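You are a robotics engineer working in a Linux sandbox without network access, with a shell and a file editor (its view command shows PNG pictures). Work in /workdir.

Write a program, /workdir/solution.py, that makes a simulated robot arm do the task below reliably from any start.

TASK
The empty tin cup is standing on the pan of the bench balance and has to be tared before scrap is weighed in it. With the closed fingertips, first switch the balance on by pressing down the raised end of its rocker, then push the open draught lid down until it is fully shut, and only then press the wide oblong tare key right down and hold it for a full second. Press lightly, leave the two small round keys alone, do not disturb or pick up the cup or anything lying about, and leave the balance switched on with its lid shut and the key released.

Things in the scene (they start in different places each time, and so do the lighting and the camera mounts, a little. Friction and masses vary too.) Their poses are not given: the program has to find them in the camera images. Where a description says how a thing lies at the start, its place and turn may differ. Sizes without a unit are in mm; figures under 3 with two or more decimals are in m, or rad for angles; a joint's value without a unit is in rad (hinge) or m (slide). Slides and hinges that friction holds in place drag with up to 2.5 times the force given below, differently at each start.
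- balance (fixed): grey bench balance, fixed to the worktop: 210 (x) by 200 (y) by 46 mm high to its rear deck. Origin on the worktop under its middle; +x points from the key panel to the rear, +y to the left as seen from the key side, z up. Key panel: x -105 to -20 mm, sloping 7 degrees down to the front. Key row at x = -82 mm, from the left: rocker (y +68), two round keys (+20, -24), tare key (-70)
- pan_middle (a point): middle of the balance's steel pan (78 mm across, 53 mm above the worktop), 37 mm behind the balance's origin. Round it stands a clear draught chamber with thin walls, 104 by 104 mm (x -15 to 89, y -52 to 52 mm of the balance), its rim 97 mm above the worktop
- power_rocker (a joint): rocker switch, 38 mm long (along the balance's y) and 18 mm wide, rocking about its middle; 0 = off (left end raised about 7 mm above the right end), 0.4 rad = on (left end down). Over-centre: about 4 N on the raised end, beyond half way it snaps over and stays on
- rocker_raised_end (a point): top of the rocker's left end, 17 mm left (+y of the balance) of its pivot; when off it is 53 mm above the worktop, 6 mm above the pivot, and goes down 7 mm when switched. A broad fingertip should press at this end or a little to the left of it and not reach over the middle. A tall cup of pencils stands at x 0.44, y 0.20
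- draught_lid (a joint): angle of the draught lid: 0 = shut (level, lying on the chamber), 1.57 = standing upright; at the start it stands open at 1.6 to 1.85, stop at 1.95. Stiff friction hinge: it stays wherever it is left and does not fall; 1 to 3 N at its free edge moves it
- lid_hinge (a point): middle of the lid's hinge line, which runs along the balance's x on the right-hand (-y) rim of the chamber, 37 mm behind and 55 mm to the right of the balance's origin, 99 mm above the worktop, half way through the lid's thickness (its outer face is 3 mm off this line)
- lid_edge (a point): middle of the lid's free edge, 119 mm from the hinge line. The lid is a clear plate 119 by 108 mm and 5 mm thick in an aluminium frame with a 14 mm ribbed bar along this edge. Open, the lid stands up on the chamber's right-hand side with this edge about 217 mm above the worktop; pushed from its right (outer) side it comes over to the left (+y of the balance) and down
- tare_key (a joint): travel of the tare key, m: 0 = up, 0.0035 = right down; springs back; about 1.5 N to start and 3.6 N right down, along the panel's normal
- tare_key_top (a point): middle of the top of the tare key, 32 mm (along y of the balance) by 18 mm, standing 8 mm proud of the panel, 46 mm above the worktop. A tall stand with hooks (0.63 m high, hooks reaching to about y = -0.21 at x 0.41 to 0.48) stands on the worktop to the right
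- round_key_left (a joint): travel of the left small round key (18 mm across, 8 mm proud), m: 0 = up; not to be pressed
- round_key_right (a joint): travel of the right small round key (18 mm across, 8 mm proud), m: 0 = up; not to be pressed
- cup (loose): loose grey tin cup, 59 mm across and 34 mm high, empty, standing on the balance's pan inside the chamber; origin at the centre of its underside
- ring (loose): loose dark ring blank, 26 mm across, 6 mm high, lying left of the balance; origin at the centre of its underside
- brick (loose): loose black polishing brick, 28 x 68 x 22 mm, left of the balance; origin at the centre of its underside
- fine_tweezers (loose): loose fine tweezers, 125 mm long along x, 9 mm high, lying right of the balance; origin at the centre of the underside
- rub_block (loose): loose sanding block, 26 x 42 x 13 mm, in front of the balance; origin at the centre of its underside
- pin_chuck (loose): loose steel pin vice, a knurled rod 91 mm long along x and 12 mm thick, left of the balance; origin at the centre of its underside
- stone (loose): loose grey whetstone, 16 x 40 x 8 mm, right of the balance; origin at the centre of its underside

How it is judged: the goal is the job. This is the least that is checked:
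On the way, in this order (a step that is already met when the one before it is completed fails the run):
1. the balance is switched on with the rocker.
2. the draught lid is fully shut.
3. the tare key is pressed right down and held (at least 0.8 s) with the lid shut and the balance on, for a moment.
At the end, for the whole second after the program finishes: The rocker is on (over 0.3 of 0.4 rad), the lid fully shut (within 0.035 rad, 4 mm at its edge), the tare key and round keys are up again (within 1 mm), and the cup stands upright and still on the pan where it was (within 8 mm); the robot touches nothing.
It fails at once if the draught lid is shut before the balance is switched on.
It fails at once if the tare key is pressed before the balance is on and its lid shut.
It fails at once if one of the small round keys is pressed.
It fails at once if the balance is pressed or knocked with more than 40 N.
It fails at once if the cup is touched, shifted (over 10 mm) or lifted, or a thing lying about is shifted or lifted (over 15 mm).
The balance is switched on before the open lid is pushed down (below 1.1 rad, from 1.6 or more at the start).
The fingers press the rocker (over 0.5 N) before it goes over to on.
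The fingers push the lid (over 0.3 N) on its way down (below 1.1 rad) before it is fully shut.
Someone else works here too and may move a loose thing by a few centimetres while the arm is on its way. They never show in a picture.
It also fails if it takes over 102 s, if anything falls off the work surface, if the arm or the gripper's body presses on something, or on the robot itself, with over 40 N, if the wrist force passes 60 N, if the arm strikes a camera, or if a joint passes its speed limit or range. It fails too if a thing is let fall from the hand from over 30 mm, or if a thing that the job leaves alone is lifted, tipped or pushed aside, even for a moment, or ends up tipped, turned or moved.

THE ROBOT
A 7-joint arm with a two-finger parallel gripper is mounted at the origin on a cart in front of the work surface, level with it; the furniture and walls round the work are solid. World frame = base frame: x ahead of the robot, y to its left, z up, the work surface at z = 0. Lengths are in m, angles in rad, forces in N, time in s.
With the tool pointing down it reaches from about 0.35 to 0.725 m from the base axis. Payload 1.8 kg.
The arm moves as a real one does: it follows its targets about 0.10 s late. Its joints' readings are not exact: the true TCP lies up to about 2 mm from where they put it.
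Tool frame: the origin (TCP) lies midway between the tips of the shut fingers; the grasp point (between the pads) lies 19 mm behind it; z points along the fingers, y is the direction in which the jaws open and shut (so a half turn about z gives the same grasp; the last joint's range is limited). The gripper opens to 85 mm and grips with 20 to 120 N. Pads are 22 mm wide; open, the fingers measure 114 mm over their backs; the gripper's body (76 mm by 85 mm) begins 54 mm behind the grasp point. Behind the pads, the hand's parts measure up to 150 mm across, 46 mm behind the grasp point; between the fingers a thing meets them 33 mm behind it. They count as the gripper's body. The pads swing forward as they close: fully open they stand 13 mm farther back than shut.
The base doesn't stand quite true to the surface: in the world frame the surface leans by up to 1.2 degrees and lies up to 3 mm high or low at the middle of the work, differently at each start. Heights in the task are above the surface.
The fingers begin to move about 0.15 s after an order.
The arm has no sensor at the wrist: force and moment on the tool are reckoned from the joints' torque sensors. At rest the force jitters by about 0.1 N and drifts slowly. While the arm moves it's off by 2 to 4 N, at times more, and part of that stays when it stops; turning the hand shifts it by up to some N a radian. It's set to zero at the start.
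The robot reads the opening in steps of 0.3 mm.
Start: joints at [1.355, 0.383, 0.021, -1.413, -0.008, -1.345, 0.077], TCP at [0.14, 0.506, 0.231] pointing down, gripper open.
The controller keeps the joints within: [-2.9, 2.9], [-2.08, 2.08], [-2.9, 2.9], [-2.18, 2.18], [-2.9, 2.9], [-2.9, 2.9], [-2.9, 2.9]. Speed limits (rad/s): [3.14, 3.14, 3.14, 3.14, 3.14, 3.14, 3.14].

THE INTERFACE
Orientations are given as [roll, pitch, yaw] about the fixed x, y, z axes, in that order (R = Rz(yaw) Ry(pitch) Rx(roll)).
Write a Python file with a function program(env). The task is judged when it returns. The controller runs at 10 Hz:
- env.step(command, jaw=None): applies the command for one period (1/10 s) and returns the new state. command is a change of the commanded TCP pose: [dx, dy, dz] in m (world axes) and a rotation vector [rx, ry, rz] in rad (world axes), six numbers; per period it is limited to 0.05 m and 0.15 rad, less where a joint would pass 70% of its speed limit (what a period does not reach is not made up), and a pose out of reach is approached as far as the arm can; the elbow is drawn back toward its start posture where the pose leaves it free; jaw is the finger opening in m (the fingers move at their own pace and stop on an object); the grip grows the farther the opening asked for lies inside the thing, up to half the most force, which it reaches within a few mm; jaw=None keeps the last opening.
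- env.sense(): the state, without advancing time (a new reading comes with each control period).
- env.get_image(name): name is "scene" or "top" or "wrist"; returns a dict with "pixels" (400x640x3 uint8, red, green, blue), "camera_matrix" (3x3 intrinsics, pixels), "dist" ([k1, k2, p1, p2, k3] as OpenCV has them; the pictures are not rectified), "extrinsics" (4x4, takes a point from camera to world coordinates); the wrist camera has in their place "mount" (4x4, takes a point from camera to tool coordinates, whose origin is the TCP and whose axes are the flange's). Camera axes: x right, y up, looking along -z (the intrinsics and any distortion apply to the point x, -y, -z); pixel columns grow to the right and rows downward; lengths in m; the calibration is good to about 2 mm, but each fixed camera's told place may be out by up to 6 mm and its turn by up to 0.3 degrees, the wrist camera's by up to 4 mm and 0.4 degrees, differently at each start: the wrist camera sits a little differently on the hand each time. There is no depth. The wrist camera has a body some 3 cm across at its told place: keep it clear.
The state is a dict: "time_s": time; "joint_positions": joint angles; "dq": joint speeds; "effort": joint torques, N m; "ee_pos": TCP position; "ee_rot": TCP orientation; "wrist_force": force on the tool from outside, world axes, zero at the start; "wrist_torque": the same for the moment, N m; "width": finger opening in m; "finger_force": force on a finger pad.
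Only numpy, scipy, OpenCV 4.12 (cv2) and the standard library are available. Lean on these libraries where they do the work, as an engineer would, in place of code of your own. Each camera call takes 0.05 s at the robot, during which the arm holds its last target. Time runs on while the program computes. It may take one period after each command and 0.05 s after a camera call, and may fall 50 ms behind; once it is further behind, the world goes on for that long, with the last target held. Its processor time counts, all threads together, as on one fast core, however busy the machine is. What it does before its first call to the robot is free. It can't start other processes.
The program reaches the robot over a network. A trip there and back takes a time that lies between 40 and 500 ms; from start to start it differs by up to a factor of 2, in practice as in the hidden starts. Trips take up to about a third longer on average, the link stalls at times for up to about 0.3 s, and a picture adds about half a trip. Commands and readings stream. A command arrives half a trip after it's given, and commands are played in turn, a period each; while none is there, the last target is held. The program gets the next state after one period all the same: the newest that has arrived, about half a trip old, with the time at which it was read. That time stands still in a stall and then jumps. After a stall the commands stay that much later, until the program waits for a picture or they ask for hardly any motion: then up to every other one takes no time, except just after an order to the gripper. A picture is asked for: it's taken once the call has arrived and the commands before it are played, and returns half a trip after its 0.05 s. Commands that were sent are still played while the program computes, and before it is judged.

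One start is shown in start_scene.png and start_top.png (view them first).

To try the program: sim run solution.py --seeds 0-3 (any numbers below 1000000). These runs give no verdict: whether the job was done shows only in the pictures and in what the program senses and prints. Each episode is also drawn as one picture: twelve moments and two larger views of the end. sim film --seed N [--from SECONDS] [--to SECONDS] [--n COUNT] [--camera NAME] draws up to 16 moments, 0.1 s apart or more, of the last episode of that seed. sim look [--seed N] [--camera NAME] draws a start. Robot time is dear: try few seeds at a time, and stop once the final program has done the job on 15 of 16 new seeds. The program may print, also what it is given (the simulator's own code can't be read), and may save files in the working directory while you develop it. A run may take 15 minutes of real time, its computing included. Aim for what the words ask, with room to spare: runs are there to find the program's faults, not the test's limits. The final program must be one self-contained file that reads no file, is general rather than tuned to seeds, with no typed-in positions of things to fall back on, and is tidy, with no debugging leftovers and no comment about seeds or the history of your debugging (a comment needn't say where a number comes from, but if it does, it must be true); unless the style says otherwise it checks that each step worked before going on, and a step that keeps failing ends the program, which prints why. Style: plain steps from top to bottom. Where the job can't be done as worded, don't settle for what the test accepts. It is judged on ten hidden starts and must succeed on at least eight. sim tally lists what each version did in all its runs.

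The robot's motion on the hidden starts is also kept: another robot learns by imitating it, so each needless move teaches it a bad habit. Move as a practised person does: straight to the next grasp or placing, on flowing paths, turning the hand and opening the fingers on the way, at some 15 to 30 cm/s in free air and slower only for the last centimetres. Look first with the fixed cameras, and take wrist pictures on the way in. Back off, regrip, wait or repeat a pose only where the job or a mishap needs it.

View /workdir/start_scene.png

View /workdir/start_top.png

```bash
cd /workdir; ls -la; sim --help; sim run --help; sim look --help; sim film --help; nproc; python3 -V; python3 -c "import matplotlib; print(matplotlib.__version__)"
```

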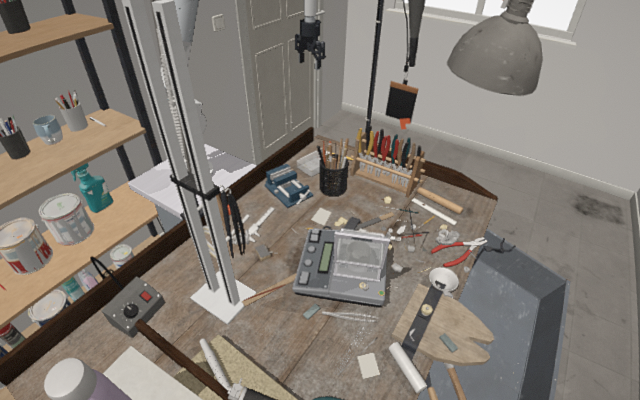

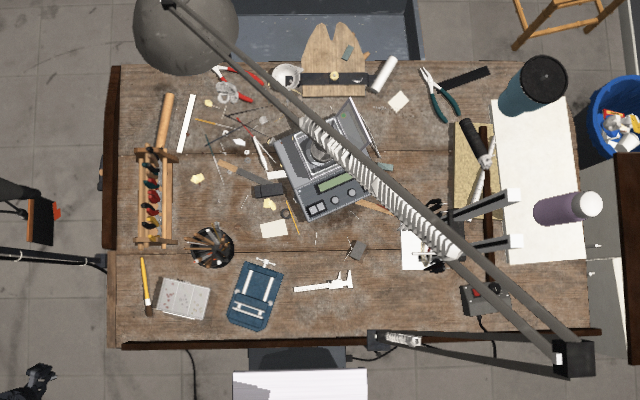

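```text
total 832
drwxr-xr-x  3 agent agent   4096 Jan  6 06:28 .
drwxr-xr-x 23 root  root    4096 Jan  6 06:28 ..
drwxr-xr-x  2 agent agent   4096 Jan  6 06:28 pics
-rw-r--r--  1 agent agent 406179 Jan  1  1970 start_scene.png
-rw-r--r--  1 agent agent 429905 Jan  1  1970 start_top.png
usage: sim [-h] {run,look,film,tally} ...

positional arguments:
  {run,look,film,tally}

options:
  -h, --help            show this help message and exit
usage: sim run [-h] [--seeds SEEDS] [--film] program

positional arguments:
  program

options:
  -h, --help     show this help message and exit
  --seeds SEEDS
  --film
usage: sim look [-h] [--seed SEED] [--camera CAMERA]

options:
  -h, --help       show this help message and exit
  --seed SEED
  --camera CAMERA
usage: sim film [-h] [--seed SEED] [--from START] [--to STOP] [--n N]
                [--camera CAMERA]

options:
  -h, --help       show this help message and exit
  --seed SEED
  --from START
  --to STOP
  --n N
  --camera CAMERA
4
Python 3.13.15
Traceback (most recent call last):
  File "<string>", line 1, in <module>
    import matplotlib; print(matplotlib.__version__)
    ^^^^^^^^^^^^^^^^^
ModuleNotFoundError: No module named 'matplotlib'
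```

```bash
cd /workdir; mkdir -p data; cat > grab.py <<'E'
import numpy as np, pickle, time, os
def program(env):
    s=env.sense(); print(s)
    d={n:env.get_image(n) for n in ("scene","top","wrist")}
    for n in d: print(n,{k:np.round(v,4).tolist() for k,v in d[n].items() if k!="pixels"})
    print(env.sense()["time_s"])
    d["state"]=s
    k=len([f for f in os.listdir("data") if f.startswith("g")])
    pickle.dump(d,open(f"data/g{time.time_ns()}.pkl","wb"))
E
sim run grab.py --seeds 0-3; ls data pics; sim look --seed 5
```

```text
seed 0: ran (2.85 s)
  peaks (forces smoothed over 0.04 s; joint_speed as a share of its limit): {'wrist_N': 0.07, 'joint_speed': 0.0}
  printed:
    {'time_s': 0.0, 'joint_positions': array([ 1.35799139,  0.38332866,  0.0257535 , -1.41731089,  0.00402062,
           -1.34207009,  0.07271797]), 'dq': array([-0.00263813, -0.00106988, -0.00185667,  0.0005016 ,  0.00723036,
            0.00373158,  0.00042127]), 'effort': array([-3.07097410e-01, -2.25658133e+01, -8.93695126e-01,  7.34377487e+00,
           -3.56360353e-01, -8.86318994e-02,  9.03587194e-03]), 'ee_pos': array([0.13318519, 0.50710432, 0.22930755]), 'ee_rot': array([-3.12815513e+00,  1.98901655e-03,  1.30863034e+00]), 'wrist_force': array([0., 0., 0.]), 'wrist_torque': array([-0.00338372, -0.00218871, -0.00508965]), 'finger_force': 0.0, 'width': 0.08526399999999999}
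    scene {'camera_matrix': [[354.466, 0.0, 317.8696], [0.0, 354.466, 198.3015], [0.0, 0.0, 1.0]], 'dist': [-0.0766, 0.0, 0.0, 0.0, 0.0], 'extrinsics': [[0.8287, -0.3346, 0.4487, 0.8988], [0.5595, 0.5172, -0.6477, -0.6124], [-0.0153, 0.7878, 0.6158, 0.688], [0.0, 0.0, 0.0, 1.0]]}
    top {'camera_matrix': [[603.3817, 0.0, 311.6143], [0.0, 603.3817, 203.607], [0.0, 0.0, 1.0]], 'dist': [-0.1022, 0.0, 0.0, 0.0, 0.0], 'extrinsics': [[0.0027, 0.9916, -0.1294, 0.366], [-0.999, 0.0085, 0.0438, 0.038], [0.0445, 0.1292, 0.9906, 1.4506], [0.0, 0.0, 0.0, 1.0]]}
    wrist {'camera_matrix': [[387.12, 0.0, 325.1553], [0.0, 387.12, 199.3247], [0.0, 0.0, 1.0]], 'dist': [-0.0291, 0.0, 0.0, 0.0, 0.0], 'mount': [[-0.0003, 0.9508, 0.3098, 0.0802], [1.0, 0.0002, 0.0004, -0.0004], [0.0003, 0.3098, -0.9508, -0.1426], [0.0, 0.0, 0.0, 1.0]]}
    1.4
seed 1: ran (2.99 s)
  peaks (forces smoothed over 0.04 s; joint_speed as a share of its limit): {'wrist_N': 0.57, 'joint_speed': 0.01}
  printed:
    {'time_s': 0.0, 'joint_positions': array([ 1.35830398,  0.3833655 ,  0.02580738, -1.41366068,  0.00308145,
           -1.34472471,  0.08123913]), 'dq': array([6.17173933e-05, 1.95101433e-05, 4.27347675e-03, 3.78098961e-03,
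           2.54087824e-02, 1.62967478e-03, 1.03513685e-03]), 'effort': array([-6.30413500e-01, -2.23368617e+01, -1.04815107e+00,  1.06570165e+01,
           -3.48525861e-01, -5.65520201e-02,  8.88670775e-03]), 'ee_pos': array([0.13340827, 0.50770851, 0.23062257]), 'ee_rot': array([-3.12898291e+00,  1.07255546e-03,  1.30068299e+00]), 'wrist_force': array([0., 0., 0.]), 'wrist_torque': array([ 0.00502252, -0.01149129,  0.00339981]), 'finger_force': 0.0, 'width': 0.08526399999999999}
    scene {'camera_matrix': [[354.466, 0.0, 317.8696], [0.0, 354.466, 198.3015], [0.0, 0.0, 1.0]], 'dist': [-0.0766, 0.0, 0.0, 0.0, 0.0], 'extrinsics': [[0.8385, -0.3354, 0.4295, 0.9262], [0.5448, 0.5354, -0.6454, -0.5856], [-0.0134, 0.7752, 0.6316, 0.6884], [0.0, 0.0, 0.0, 1.0]]}
    top {'camera_matrix': [[603.3817, 0.0, 311.6143], [0.0, 603.3817, 203.607], [0.0, 0.0, 1.0]], 'dist': [-0.1022, 0.0, 0.0, 0.0, 0.0], 'extrinsics': [[-0.0181, 0.9959, -0.089, 0.3892], [-0.9981, -0.0127, 0.0609, 0.045], [0.0595, 0.0899, 0.9942, 1.4448], [0.0, 0.0, 0.0, 1.0]]}
    wrist {'camera_matrix': [[387.12, 0.0, 325.1553], [0.0, 387.12, 199.3247], [0.0, 0.0, 1.0]], 'dist': [-0.0291, 0.0, 0.0, 0.0, 0.0], 'mount': [[-0.0003, 0.9508, 0.3098, 0.0802], [1.0, 0.0002, 0.0004, -0.0004], [0.0003, 0.3098, -0.9508, -0.1426], [0.0, 0.0, 0.0, 1.0]]}
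    1.5167
seed 2: ran (3.35 s)
  peaks (forces smoothed over 0.04 s; joint_speed as a share of its limit): {'wrist_N': 0.15, 'joint_speed': 0.01}
  printed:
    {'time_s': 0.0, 'joint_positions': array([ 1.35564024,  0.38903846,  0.02597327, -1.41728664, -0.00150649,
           -1.34202854,  0.07306654]), 'dq': array([-6.36323805e-03, -2.79592000e-03,  3.82390953e-03, -8.34594445e-05,
            3.78549842e-02, -9.02501306e-04,  1.91859755e-04]), 'effort': array([-1.02945282e-01, -1.77502538e+01, -7.93454073e-01,  7.29965136e+00,
           -3.65849139e-01, -1.02288480e-01, -1.54326921e-03]), 'ee_pos': array([0.13594429, 0.50666337, 0.22651319]), 'ee_rot': array([-3.13371111,  0.00723074,  1.30738176]), 'wrist_force': array([0., 0., 0.]), 'wrist_torque': array([ 0.0012649 ,  0.00659908, -0.00359411]), 'finger_force': 0.0, 'width': 0.08526399999999999}
    scene {'camera_matrix': [[354.466, 0.0, 317.8696], [0.0, 354.466, 198.3015], [0.0, 0.0, 1.0]], 'dist': [-0.0766, 0.0, 0.0, 0.0, 0.0], 'extrinsics': [[0.8239, -0.3715, 0.428, 0.8915], [0.5665, 0.514, -0.6441, -0.6147], [0.0193, 0.7731, 0.634, 0.6931], [0.0, 0.0, 0.0, 1.0]]}
    top {'camera_matrix': [[603.3817, 0.0, 311.6143], [0.0, 603.3817, 203.607], [0.0, 0.0, 1.0]], 'dist': [-0.1022, 0.0, 0.0, 0.0, 0.0], 'extrinsics': [[-0.0294, 0.9911, -0.1297, 0.3464], [-0.9991, -0.025, 0.0357, 0.0155], [0.0321, 0.1307, 0.9909, 1.471], [0.0, 0.0, 0.0, 1.0]]}
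    wrist {'camera_matrix': [[387.12, 0.0, 325.1553], [0.0, 387.12, 199.3247], [0.0, 0.0, 1.0]], 'dist': [-0.0291, 0.0, 0.0, 0.0, 0.0], 'mount': [[-0.0003, 0.9508, 0.3098, 0.0802], [1.0, 0.0002, 0.0004, -0.0004], [0.0003, 0.3098, -0.9508, -0.1426], [0.0, 0.0, 0.0, 1.0]]}
    1.8333
seed 3: ran (2.83 s)
  peaks (forces smoothed over 0.04 s; joint_speed as a share of its limit): {'wrist_N': 0.43, 'joint_speed': 0.02}
  printed:
    {'time_s': 0.0, 'joint_positions': array([ 1.35251328,  0.38333861,  0.02542685, -1.4171675 ,  0.00287291,
           -1.3421452 ,  0.07903547]), 'dq': array([-2.35367411e-03,  2.06176740e-03, -2.94712425e-03,  7.32062241e-04,
           -5.52823684e-02, -2.60416109e-03, -9.86251219e-05]), 'effort': array([ 5.29232791e-01, -2.25877511e+01, -6.15126947e-01,  7.23313686e+00,
           -3.63495748e-01, -1.63449177e-01,  1.09310900e-02]), 'ee_pos': array([0.13645696, 0.50628386, 0.22940371]), 'ee_rot': array([-3.12939888e+00,  1.91775920e-03,  1.29679076e+00]), 'wrist_force': array([0., 0., 0.]), 'wrist_torque': array([-0.0033427 , -0.00464696, -0.00710601]), 'finger_force': 0.0, 'width': 0.08526399999999999}
    scene {'camera_matrix': [[354.466, 0.0, 317.8696], [0.0, 354.466, 198.3015], [0.0, 0.0, 1.0]], 'dist': [-0.0766, 0.0, 0.0, 0.0, 0.0], 'extrinsics': [[0.8206, -0.3851, 0.4223, 0.8895], [0.5703, 0.503, -0.6494, -0.5974], [0.0376, 0.7737, 0.6324, 0.7065], [0.0, 0.0, 0.0, 1.0]]}
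    top {'camera_matrix': [[603.3817, 0.0, 311.6143], [0.0, 603.3817, 203.607], [0.0, 0.0, 1.0]], 'dist': [-0.1022, 0.0, 0.0, 0.0, 0.0], 'extrinsics': [[-0.0132, 0.9911, -0.1328, 0.3378], [-0.999, -0.0074, 0.0446, 0.0271], [0.0432, 0.1332, 0.9901, 1.4609], [0.0, 0.0, 0.0, 1.0]]}
    wrist {'camera_matrix': [[387.12, 0.0, 325.1553], [0.0, 387.12, 199.3247], [0.0, 0.0, 1.0]], 'dist': [-0.0291, 0.0, 0.0, 0.0, 0.0], 'mount': [[-0.0003, 0.9508, 0.3098, 0.0802], [1.0, 0.0002, 0.0004, -0.0004], [0.0003, 0.3098, -0.9508, -0.1426], [0.0, 0.0, 0.0, 1.0]]}
    1.3583
4 run
data:
g1799216923983721735.pkl
g1799216924060024246.pkl
g1799216924917026481.pkl
g1799216926390895561.pkl

pics:
picture: /workdir/pics/look_1.png
```

```bash
cd /workdir; cat > v.py <<'E'
import pickle,glob,cv2,numpy as np
rows=[]
for f in sorted(glob.glob("data/g*.pkl")):
    d=pickle.load(open(f,"rb"))
    a=d["scene"]["pixels"][190:330,260:430]; b=d["top"]["pixels"][90:230,245:415]
    rows.append(np.vstack([cv2.resize(x,None,fx=3,fy=3,interpolation=cv2.INTER_CUBIC) for x in (a,b)]))
cv2.imwrite("o.png",np.hstack(rows)[...,::-1])
cv2.imwrite("w.png",d["wrist"]["pixels"][...,::-1])
E
python3 v.py
```

View /workdir/o.png

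View /workdir/pics/look_1.png

View /workdir/w.png

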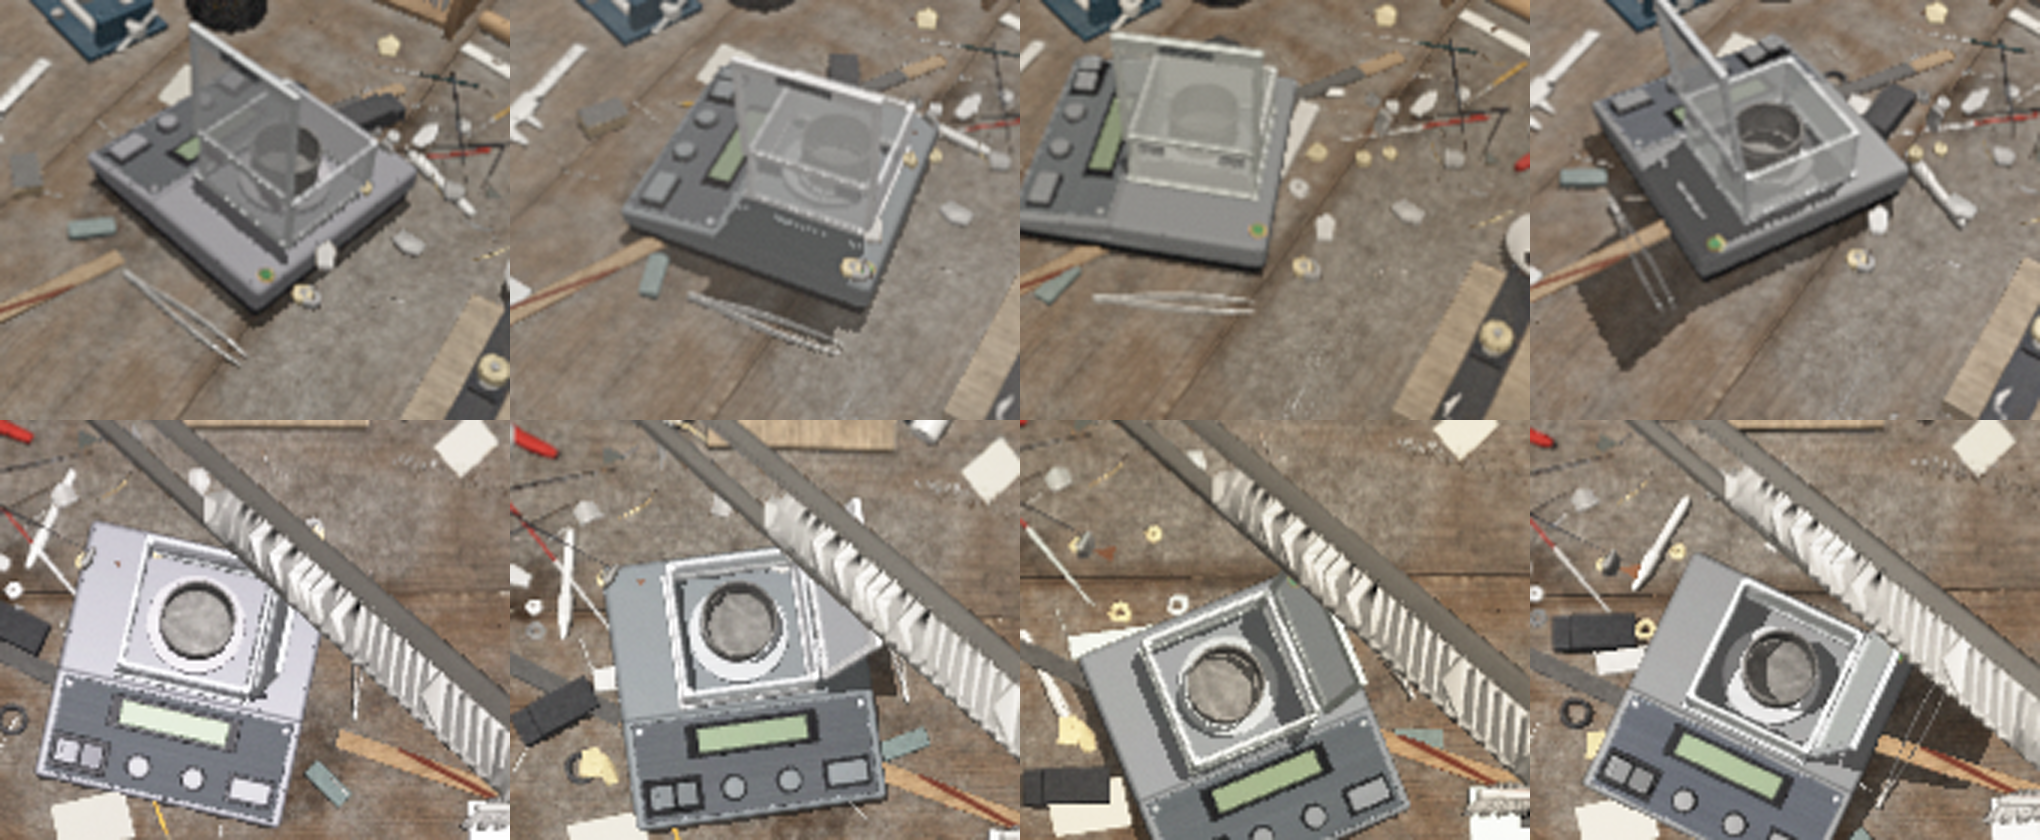

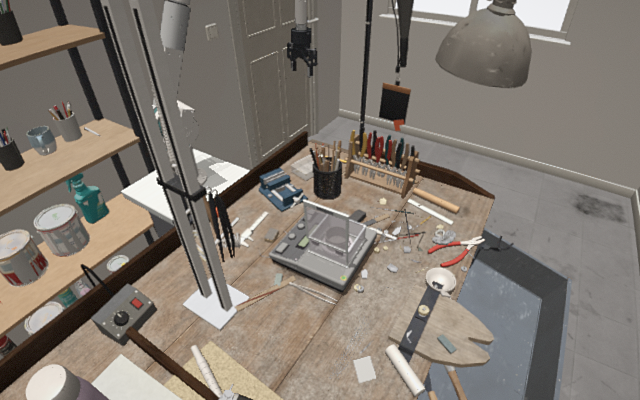

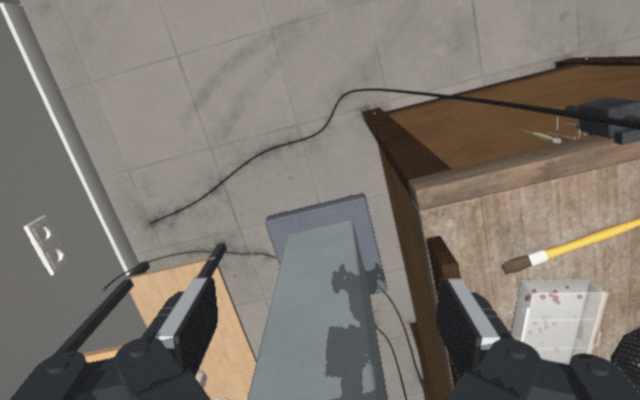

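```bash
cd /workdir; cat > lib.py <<'E'
import pickle,glob,cv2,numpy as np
from scipy.spatial.transform import Rotation as Rot
F=np.diag([1,-1,-1,1.])
def proj(im,P,T=None):
    T=(im["extrinsics"] if T is None else T)@F
    P=(np.atleast_2d(P)-T[:3,3])@T[:3,:3]
    x=P[:,:2]/P[:,2:]; x=x*(1+im["dist"][0]*(x**2).sum(1,keepdims=True))
    K=np.array(im["camera_matrix"]); return x*K[0,0]+K[:2,2]
def ray(im,uv,T=None):
    T=(im["extrinsics"] if T is None else T)@F
    x=cv2.undistortPoints(np.array([[uv]],float),np.array(im["camera_matrix"]),np.array(im["dist"]))[0,0]
    d=T[:3,:3]@np.r_[x,1]; return T[:3,3],d/np.linalg.norm(d)
def tri(*rays):
    A=sum(np.eye(3)-np.outer(d,d) for o,d in rays); b=sum((np.eye(3)-np.outer(d,d))@o for o,d in rays)
    p=np.linalg.solve(A,b); return p,[np.linalg.norm(np.cross(p-o,d)) for o,d in rays]
def onz(im,uv,z,T=None):
    o,d=ray(im,uv,T); return o+d*(z-o[2])/d[2]
def crop(img,x0,y0,w,h,s):
    c=cv2.resize(img[y0:y0+h,x0:x0+w],None,fx=s,fy=s,interpolation=cv2.INTER_CUBIC)[...,::-1].copy()
    for x in range((x0//20+1)*20,x0+w,20): cv2.putText(c,str(x),(int((x-x0+.5)*s),12),0,.4,(0,255,255)); cv2.line(c,(int((x-x0+.5)*s),0),(int((x-x0+.5)*s),20),(0,255,255))
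    for y in range((y0//20+1)*20,y0+h,20): cv2.putText(c,str(y),(0,int((y-y0+.5)*s)),0,.4,(0,255,255)); cv2.line(c,(0,int((y-y0+.5)*s)),(20,int((y-y0+.5)*s)),(0,255,255))
    return c
E
cat > v.py <<'E'
from lib import *
d=pickle.load(open(sorted(glob.glob("data/g*.pkl"))[0],"rb"))
cv2.imwrite("o.png",crop(d["scene"]["pixels"],100,0,480,340,3))
cv2.imwrite("w.png",crop(d["top"]["pixels"],0,0,640,400,2.5))
E
python3 v.py
```

View /workdir/o.png

View /workdir/w.png

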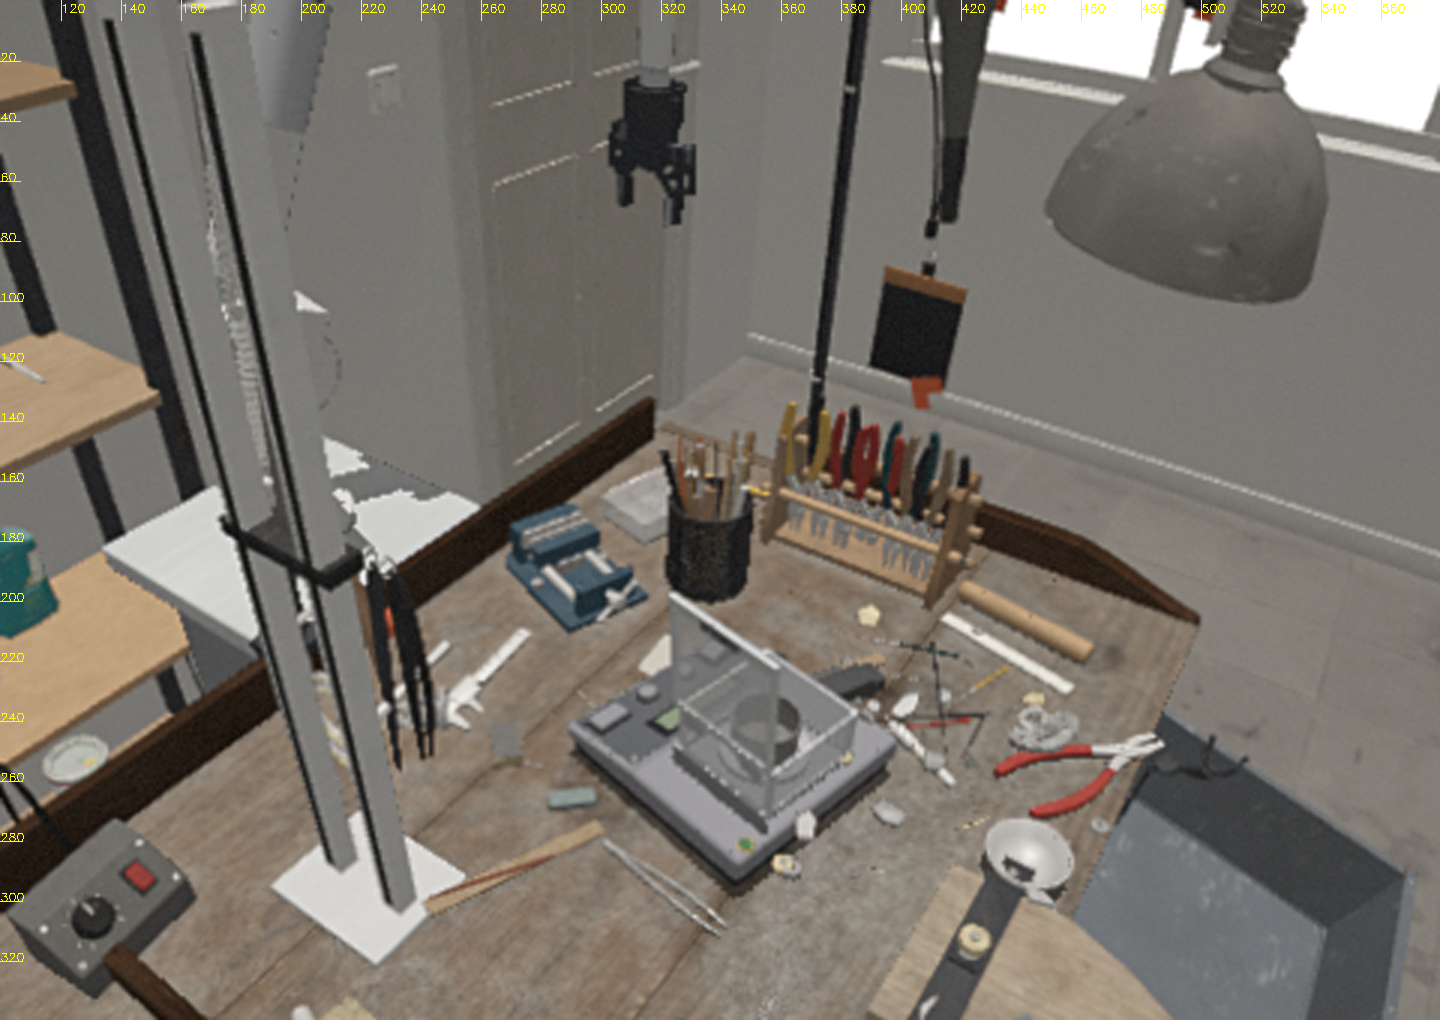

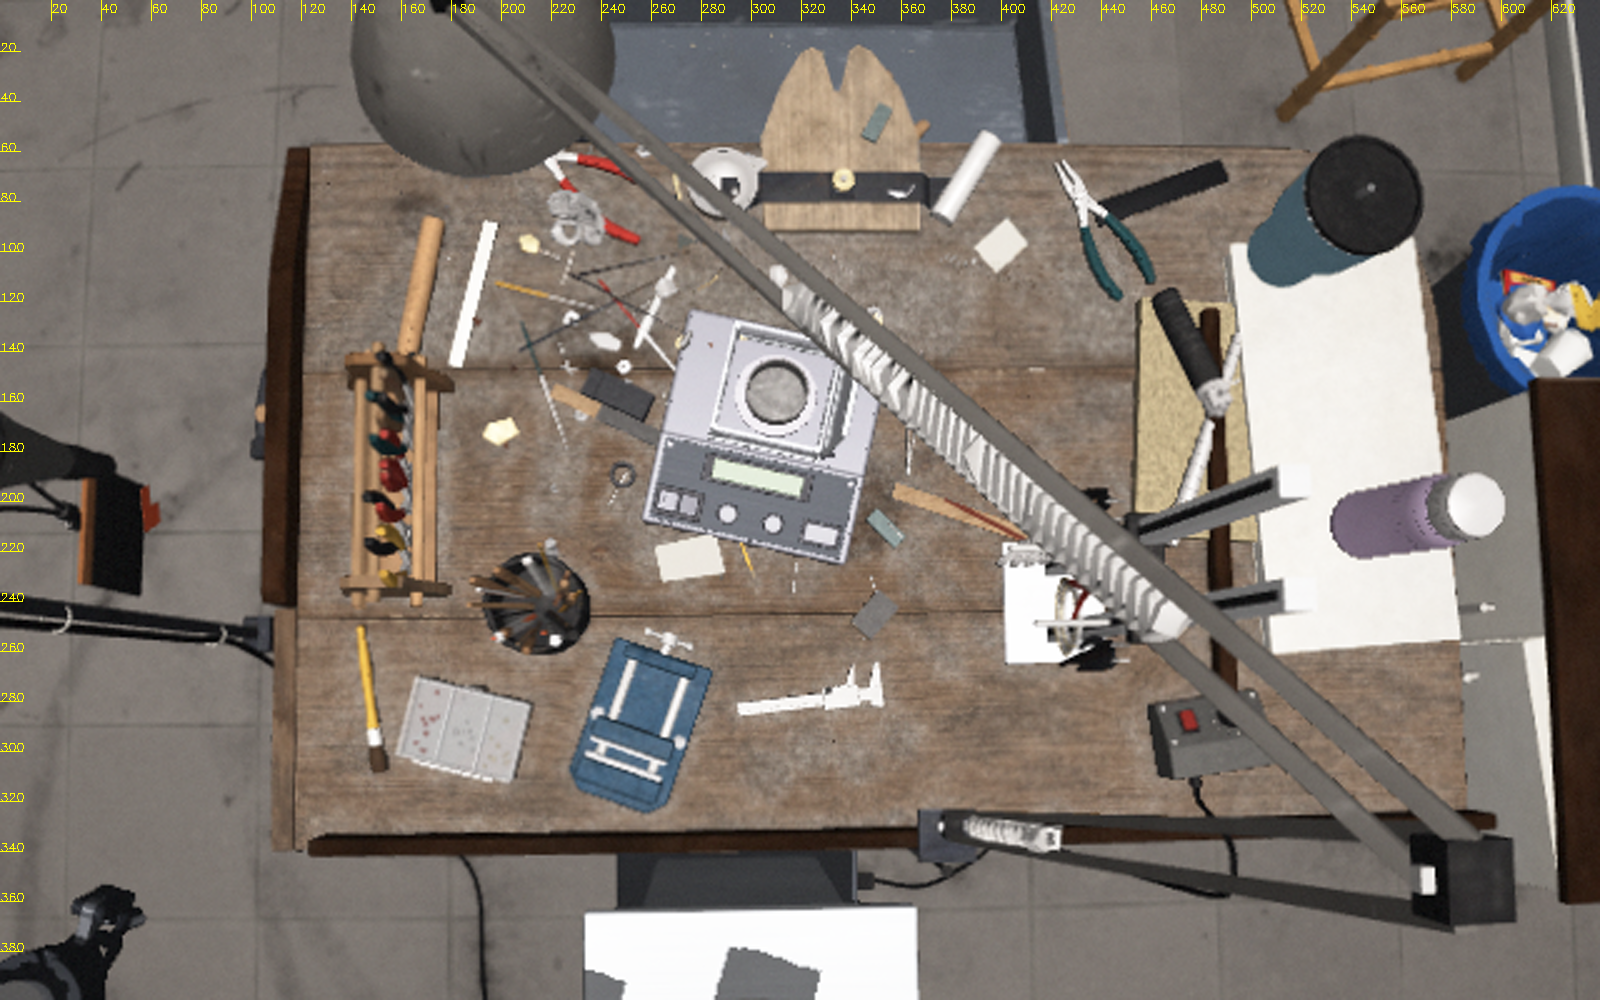

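```bash
cd /workdir; cat > v.py <<'E'
from lib import *
np.set_printoptions(precision=3,suppress=True)
d=pickle.load(open(sorted(glob.glob("data/g*.pkl"))[0],"rb"))
S,T=d["scene"],d["top"]
print("lamphead",tri(ray(S,(495,75)),ray(T,(193,22))))
print("lampneck",tri(ray(S,(520,0)),ray(T,(176,2))))
print("cuprim",tri(ray(S,(336,169)),ray(T,(213,243))))
for uv in [(321,150),(326,146),(350,144),(344,144)]:
  o,dd=ray(S,uv); print(uv,[onz(S,uv,z) for z in (.14,.16,.18)])
print("pencils",[onz(T,uv,.16) for uv in [(221,257),(199,255),(211,225),(190,233),(232,240)]])
print("pole",tri(ray(S,(372,135)),ray(T,(103,254))))
print("hang",tri(ray(S,(409,130)),ray(T,(60,205))))
print("hook",tri(ray(S,(222,187)),ray(T,(414,250))))
print("base",[onz(T,uv,0.01) for uv in [(401,219),(401,266)]],onz(T,(378,335),.05))
print("elbow",[onz(T,(585,355),z) for z in (.6,.7,.8,.9,1.)])
print("lamp arm",[onz(T,(400,190),z) for z in (.6,.7,.8,.9,1.)])
print("rack",tri(ray(S,(388,142)),ray(T,(156,190))))
for f in sorted(glob.glob("data/g*.pkl")):
  d=pickle.load(open(f,"rb"));T=d["top"]
  lab=cv2.cvtColor(T["pixels"],cv2.COLOR_RGB2LAB).astype(int)
  m=(lab[...,1]<128-6)&(lab[...,2]>128+4)
  n,l,st,c=cv2.connectedComponentsWithStats(m.astype(np.uint8))
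  for i in range(1,n):
    if st[i,4]>40: print(st[i],onz(T,c[i],.043),T["pixels"][l==i].mean(0))
  # lamp arm line
  print(T["extrinsics"][:3,3])
E
python3 v.py
```

```text
lamphead (array([0.792, 0.185, 0.472]), [np.float64(0.002049100173496081), np.float64(0.0020491001734959436)])
lampneck (array([0.78 , 0.194, 0.605]), [np.float64(0.016621697241837294), np.float64(0.01662169724183731)])
cuprim (array([0.435, 0.192, 0.084]), [np.float64(0.0020902857108133373), np.float64(0.002090285710813362)])
(321, 150) [array([0.386, 0.181, 0.14 ]), array([0.404, 0.153, 0.16 ]), array([0.422, 0.126, 0.18 ])]
(326, 146) [array([0.385, 0.21 , 0.14 ]), array([0.403, 0.181, 0.16 ]), array([0.421, 0.153, 0.18 ])]
(350, 144) [array([0.438, 0.267, 0.14 ]), array([0.454, 0.236, 0.16 ]), array([0.47 , 0.206, 0.18 ])]
(344, 144) [array([0.423, 0.255, 0.14 ]), array([0.439, 0.225, 0.16 ]), array([0.456, 0.195, 0.18 ])]
pencils [array([0.398, 0.165, 0.16 ]), array([0.403, 0.212, 0.16 ]), array([0.467, 0.186, 0.16 ]), array([0.45 , 0.232, 0.16 ]), array([0.434, 0.141, 0.16 ])]
pole (array([0.418, 0.446, 0.086]), [np.float64(0.009443405765487462), np.float64(0.009443405765487422)])
hang (array([0.524, 0.54 , 0.104]), [np.float64(0.003841404207366979), np.float64(0.003841404207367245)])
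hook (array([ 0.407, -0.229,  0.257]), [np.float64(0.004915726574105307), np.float64(0.004915726574105355)])
base [array([ 0.493, -0.256,  0.01 ]), array([ 0.378, -0.253,  0.01 ])] [ 0.218 -0.186  0.05 ]
elbow [array([ 0.227, -0.409,  0.6  ]), array([ 0.24 , -0.358,  0.7  ]), array([ 0.253, -0.308,  0.8  ]), array([ 0.265, -0.257,  0.9  ]), array([ 0.278, -0.206,  1.   ])]
lamp arm [array([ 0.472, -0.141,  0.6  ]), array([ 0.457, -0.121,  0.7  ]), array([ 0.441, -0.102,  0.8  ]), array([ 0.425, -0.082,  0.9  ]), array([ 0.41 , -0.063,  1.   ])]
rack (array([0.545, 0.306, 0.169]), [np.float64(0.0014790858106081997), np.float64(0.0014790858106079965)])
[0.338 0.027 1.461]
[307 188  37  13 287] [ 0.573 -0.056  0.043] [171.052 187.645 156.289]
[0.366 0.038 1.451]
[309 200  37  21 290] [ 0.499 -0.076  0.043] [160.076 174.417 136.49 ]
[0.389 0.045 1.445]
[293 195  36  21 276] [ 0.531 -0.033  0.043] [174.594 190.71  156.478]
[0.346 0.015 1.471]
```

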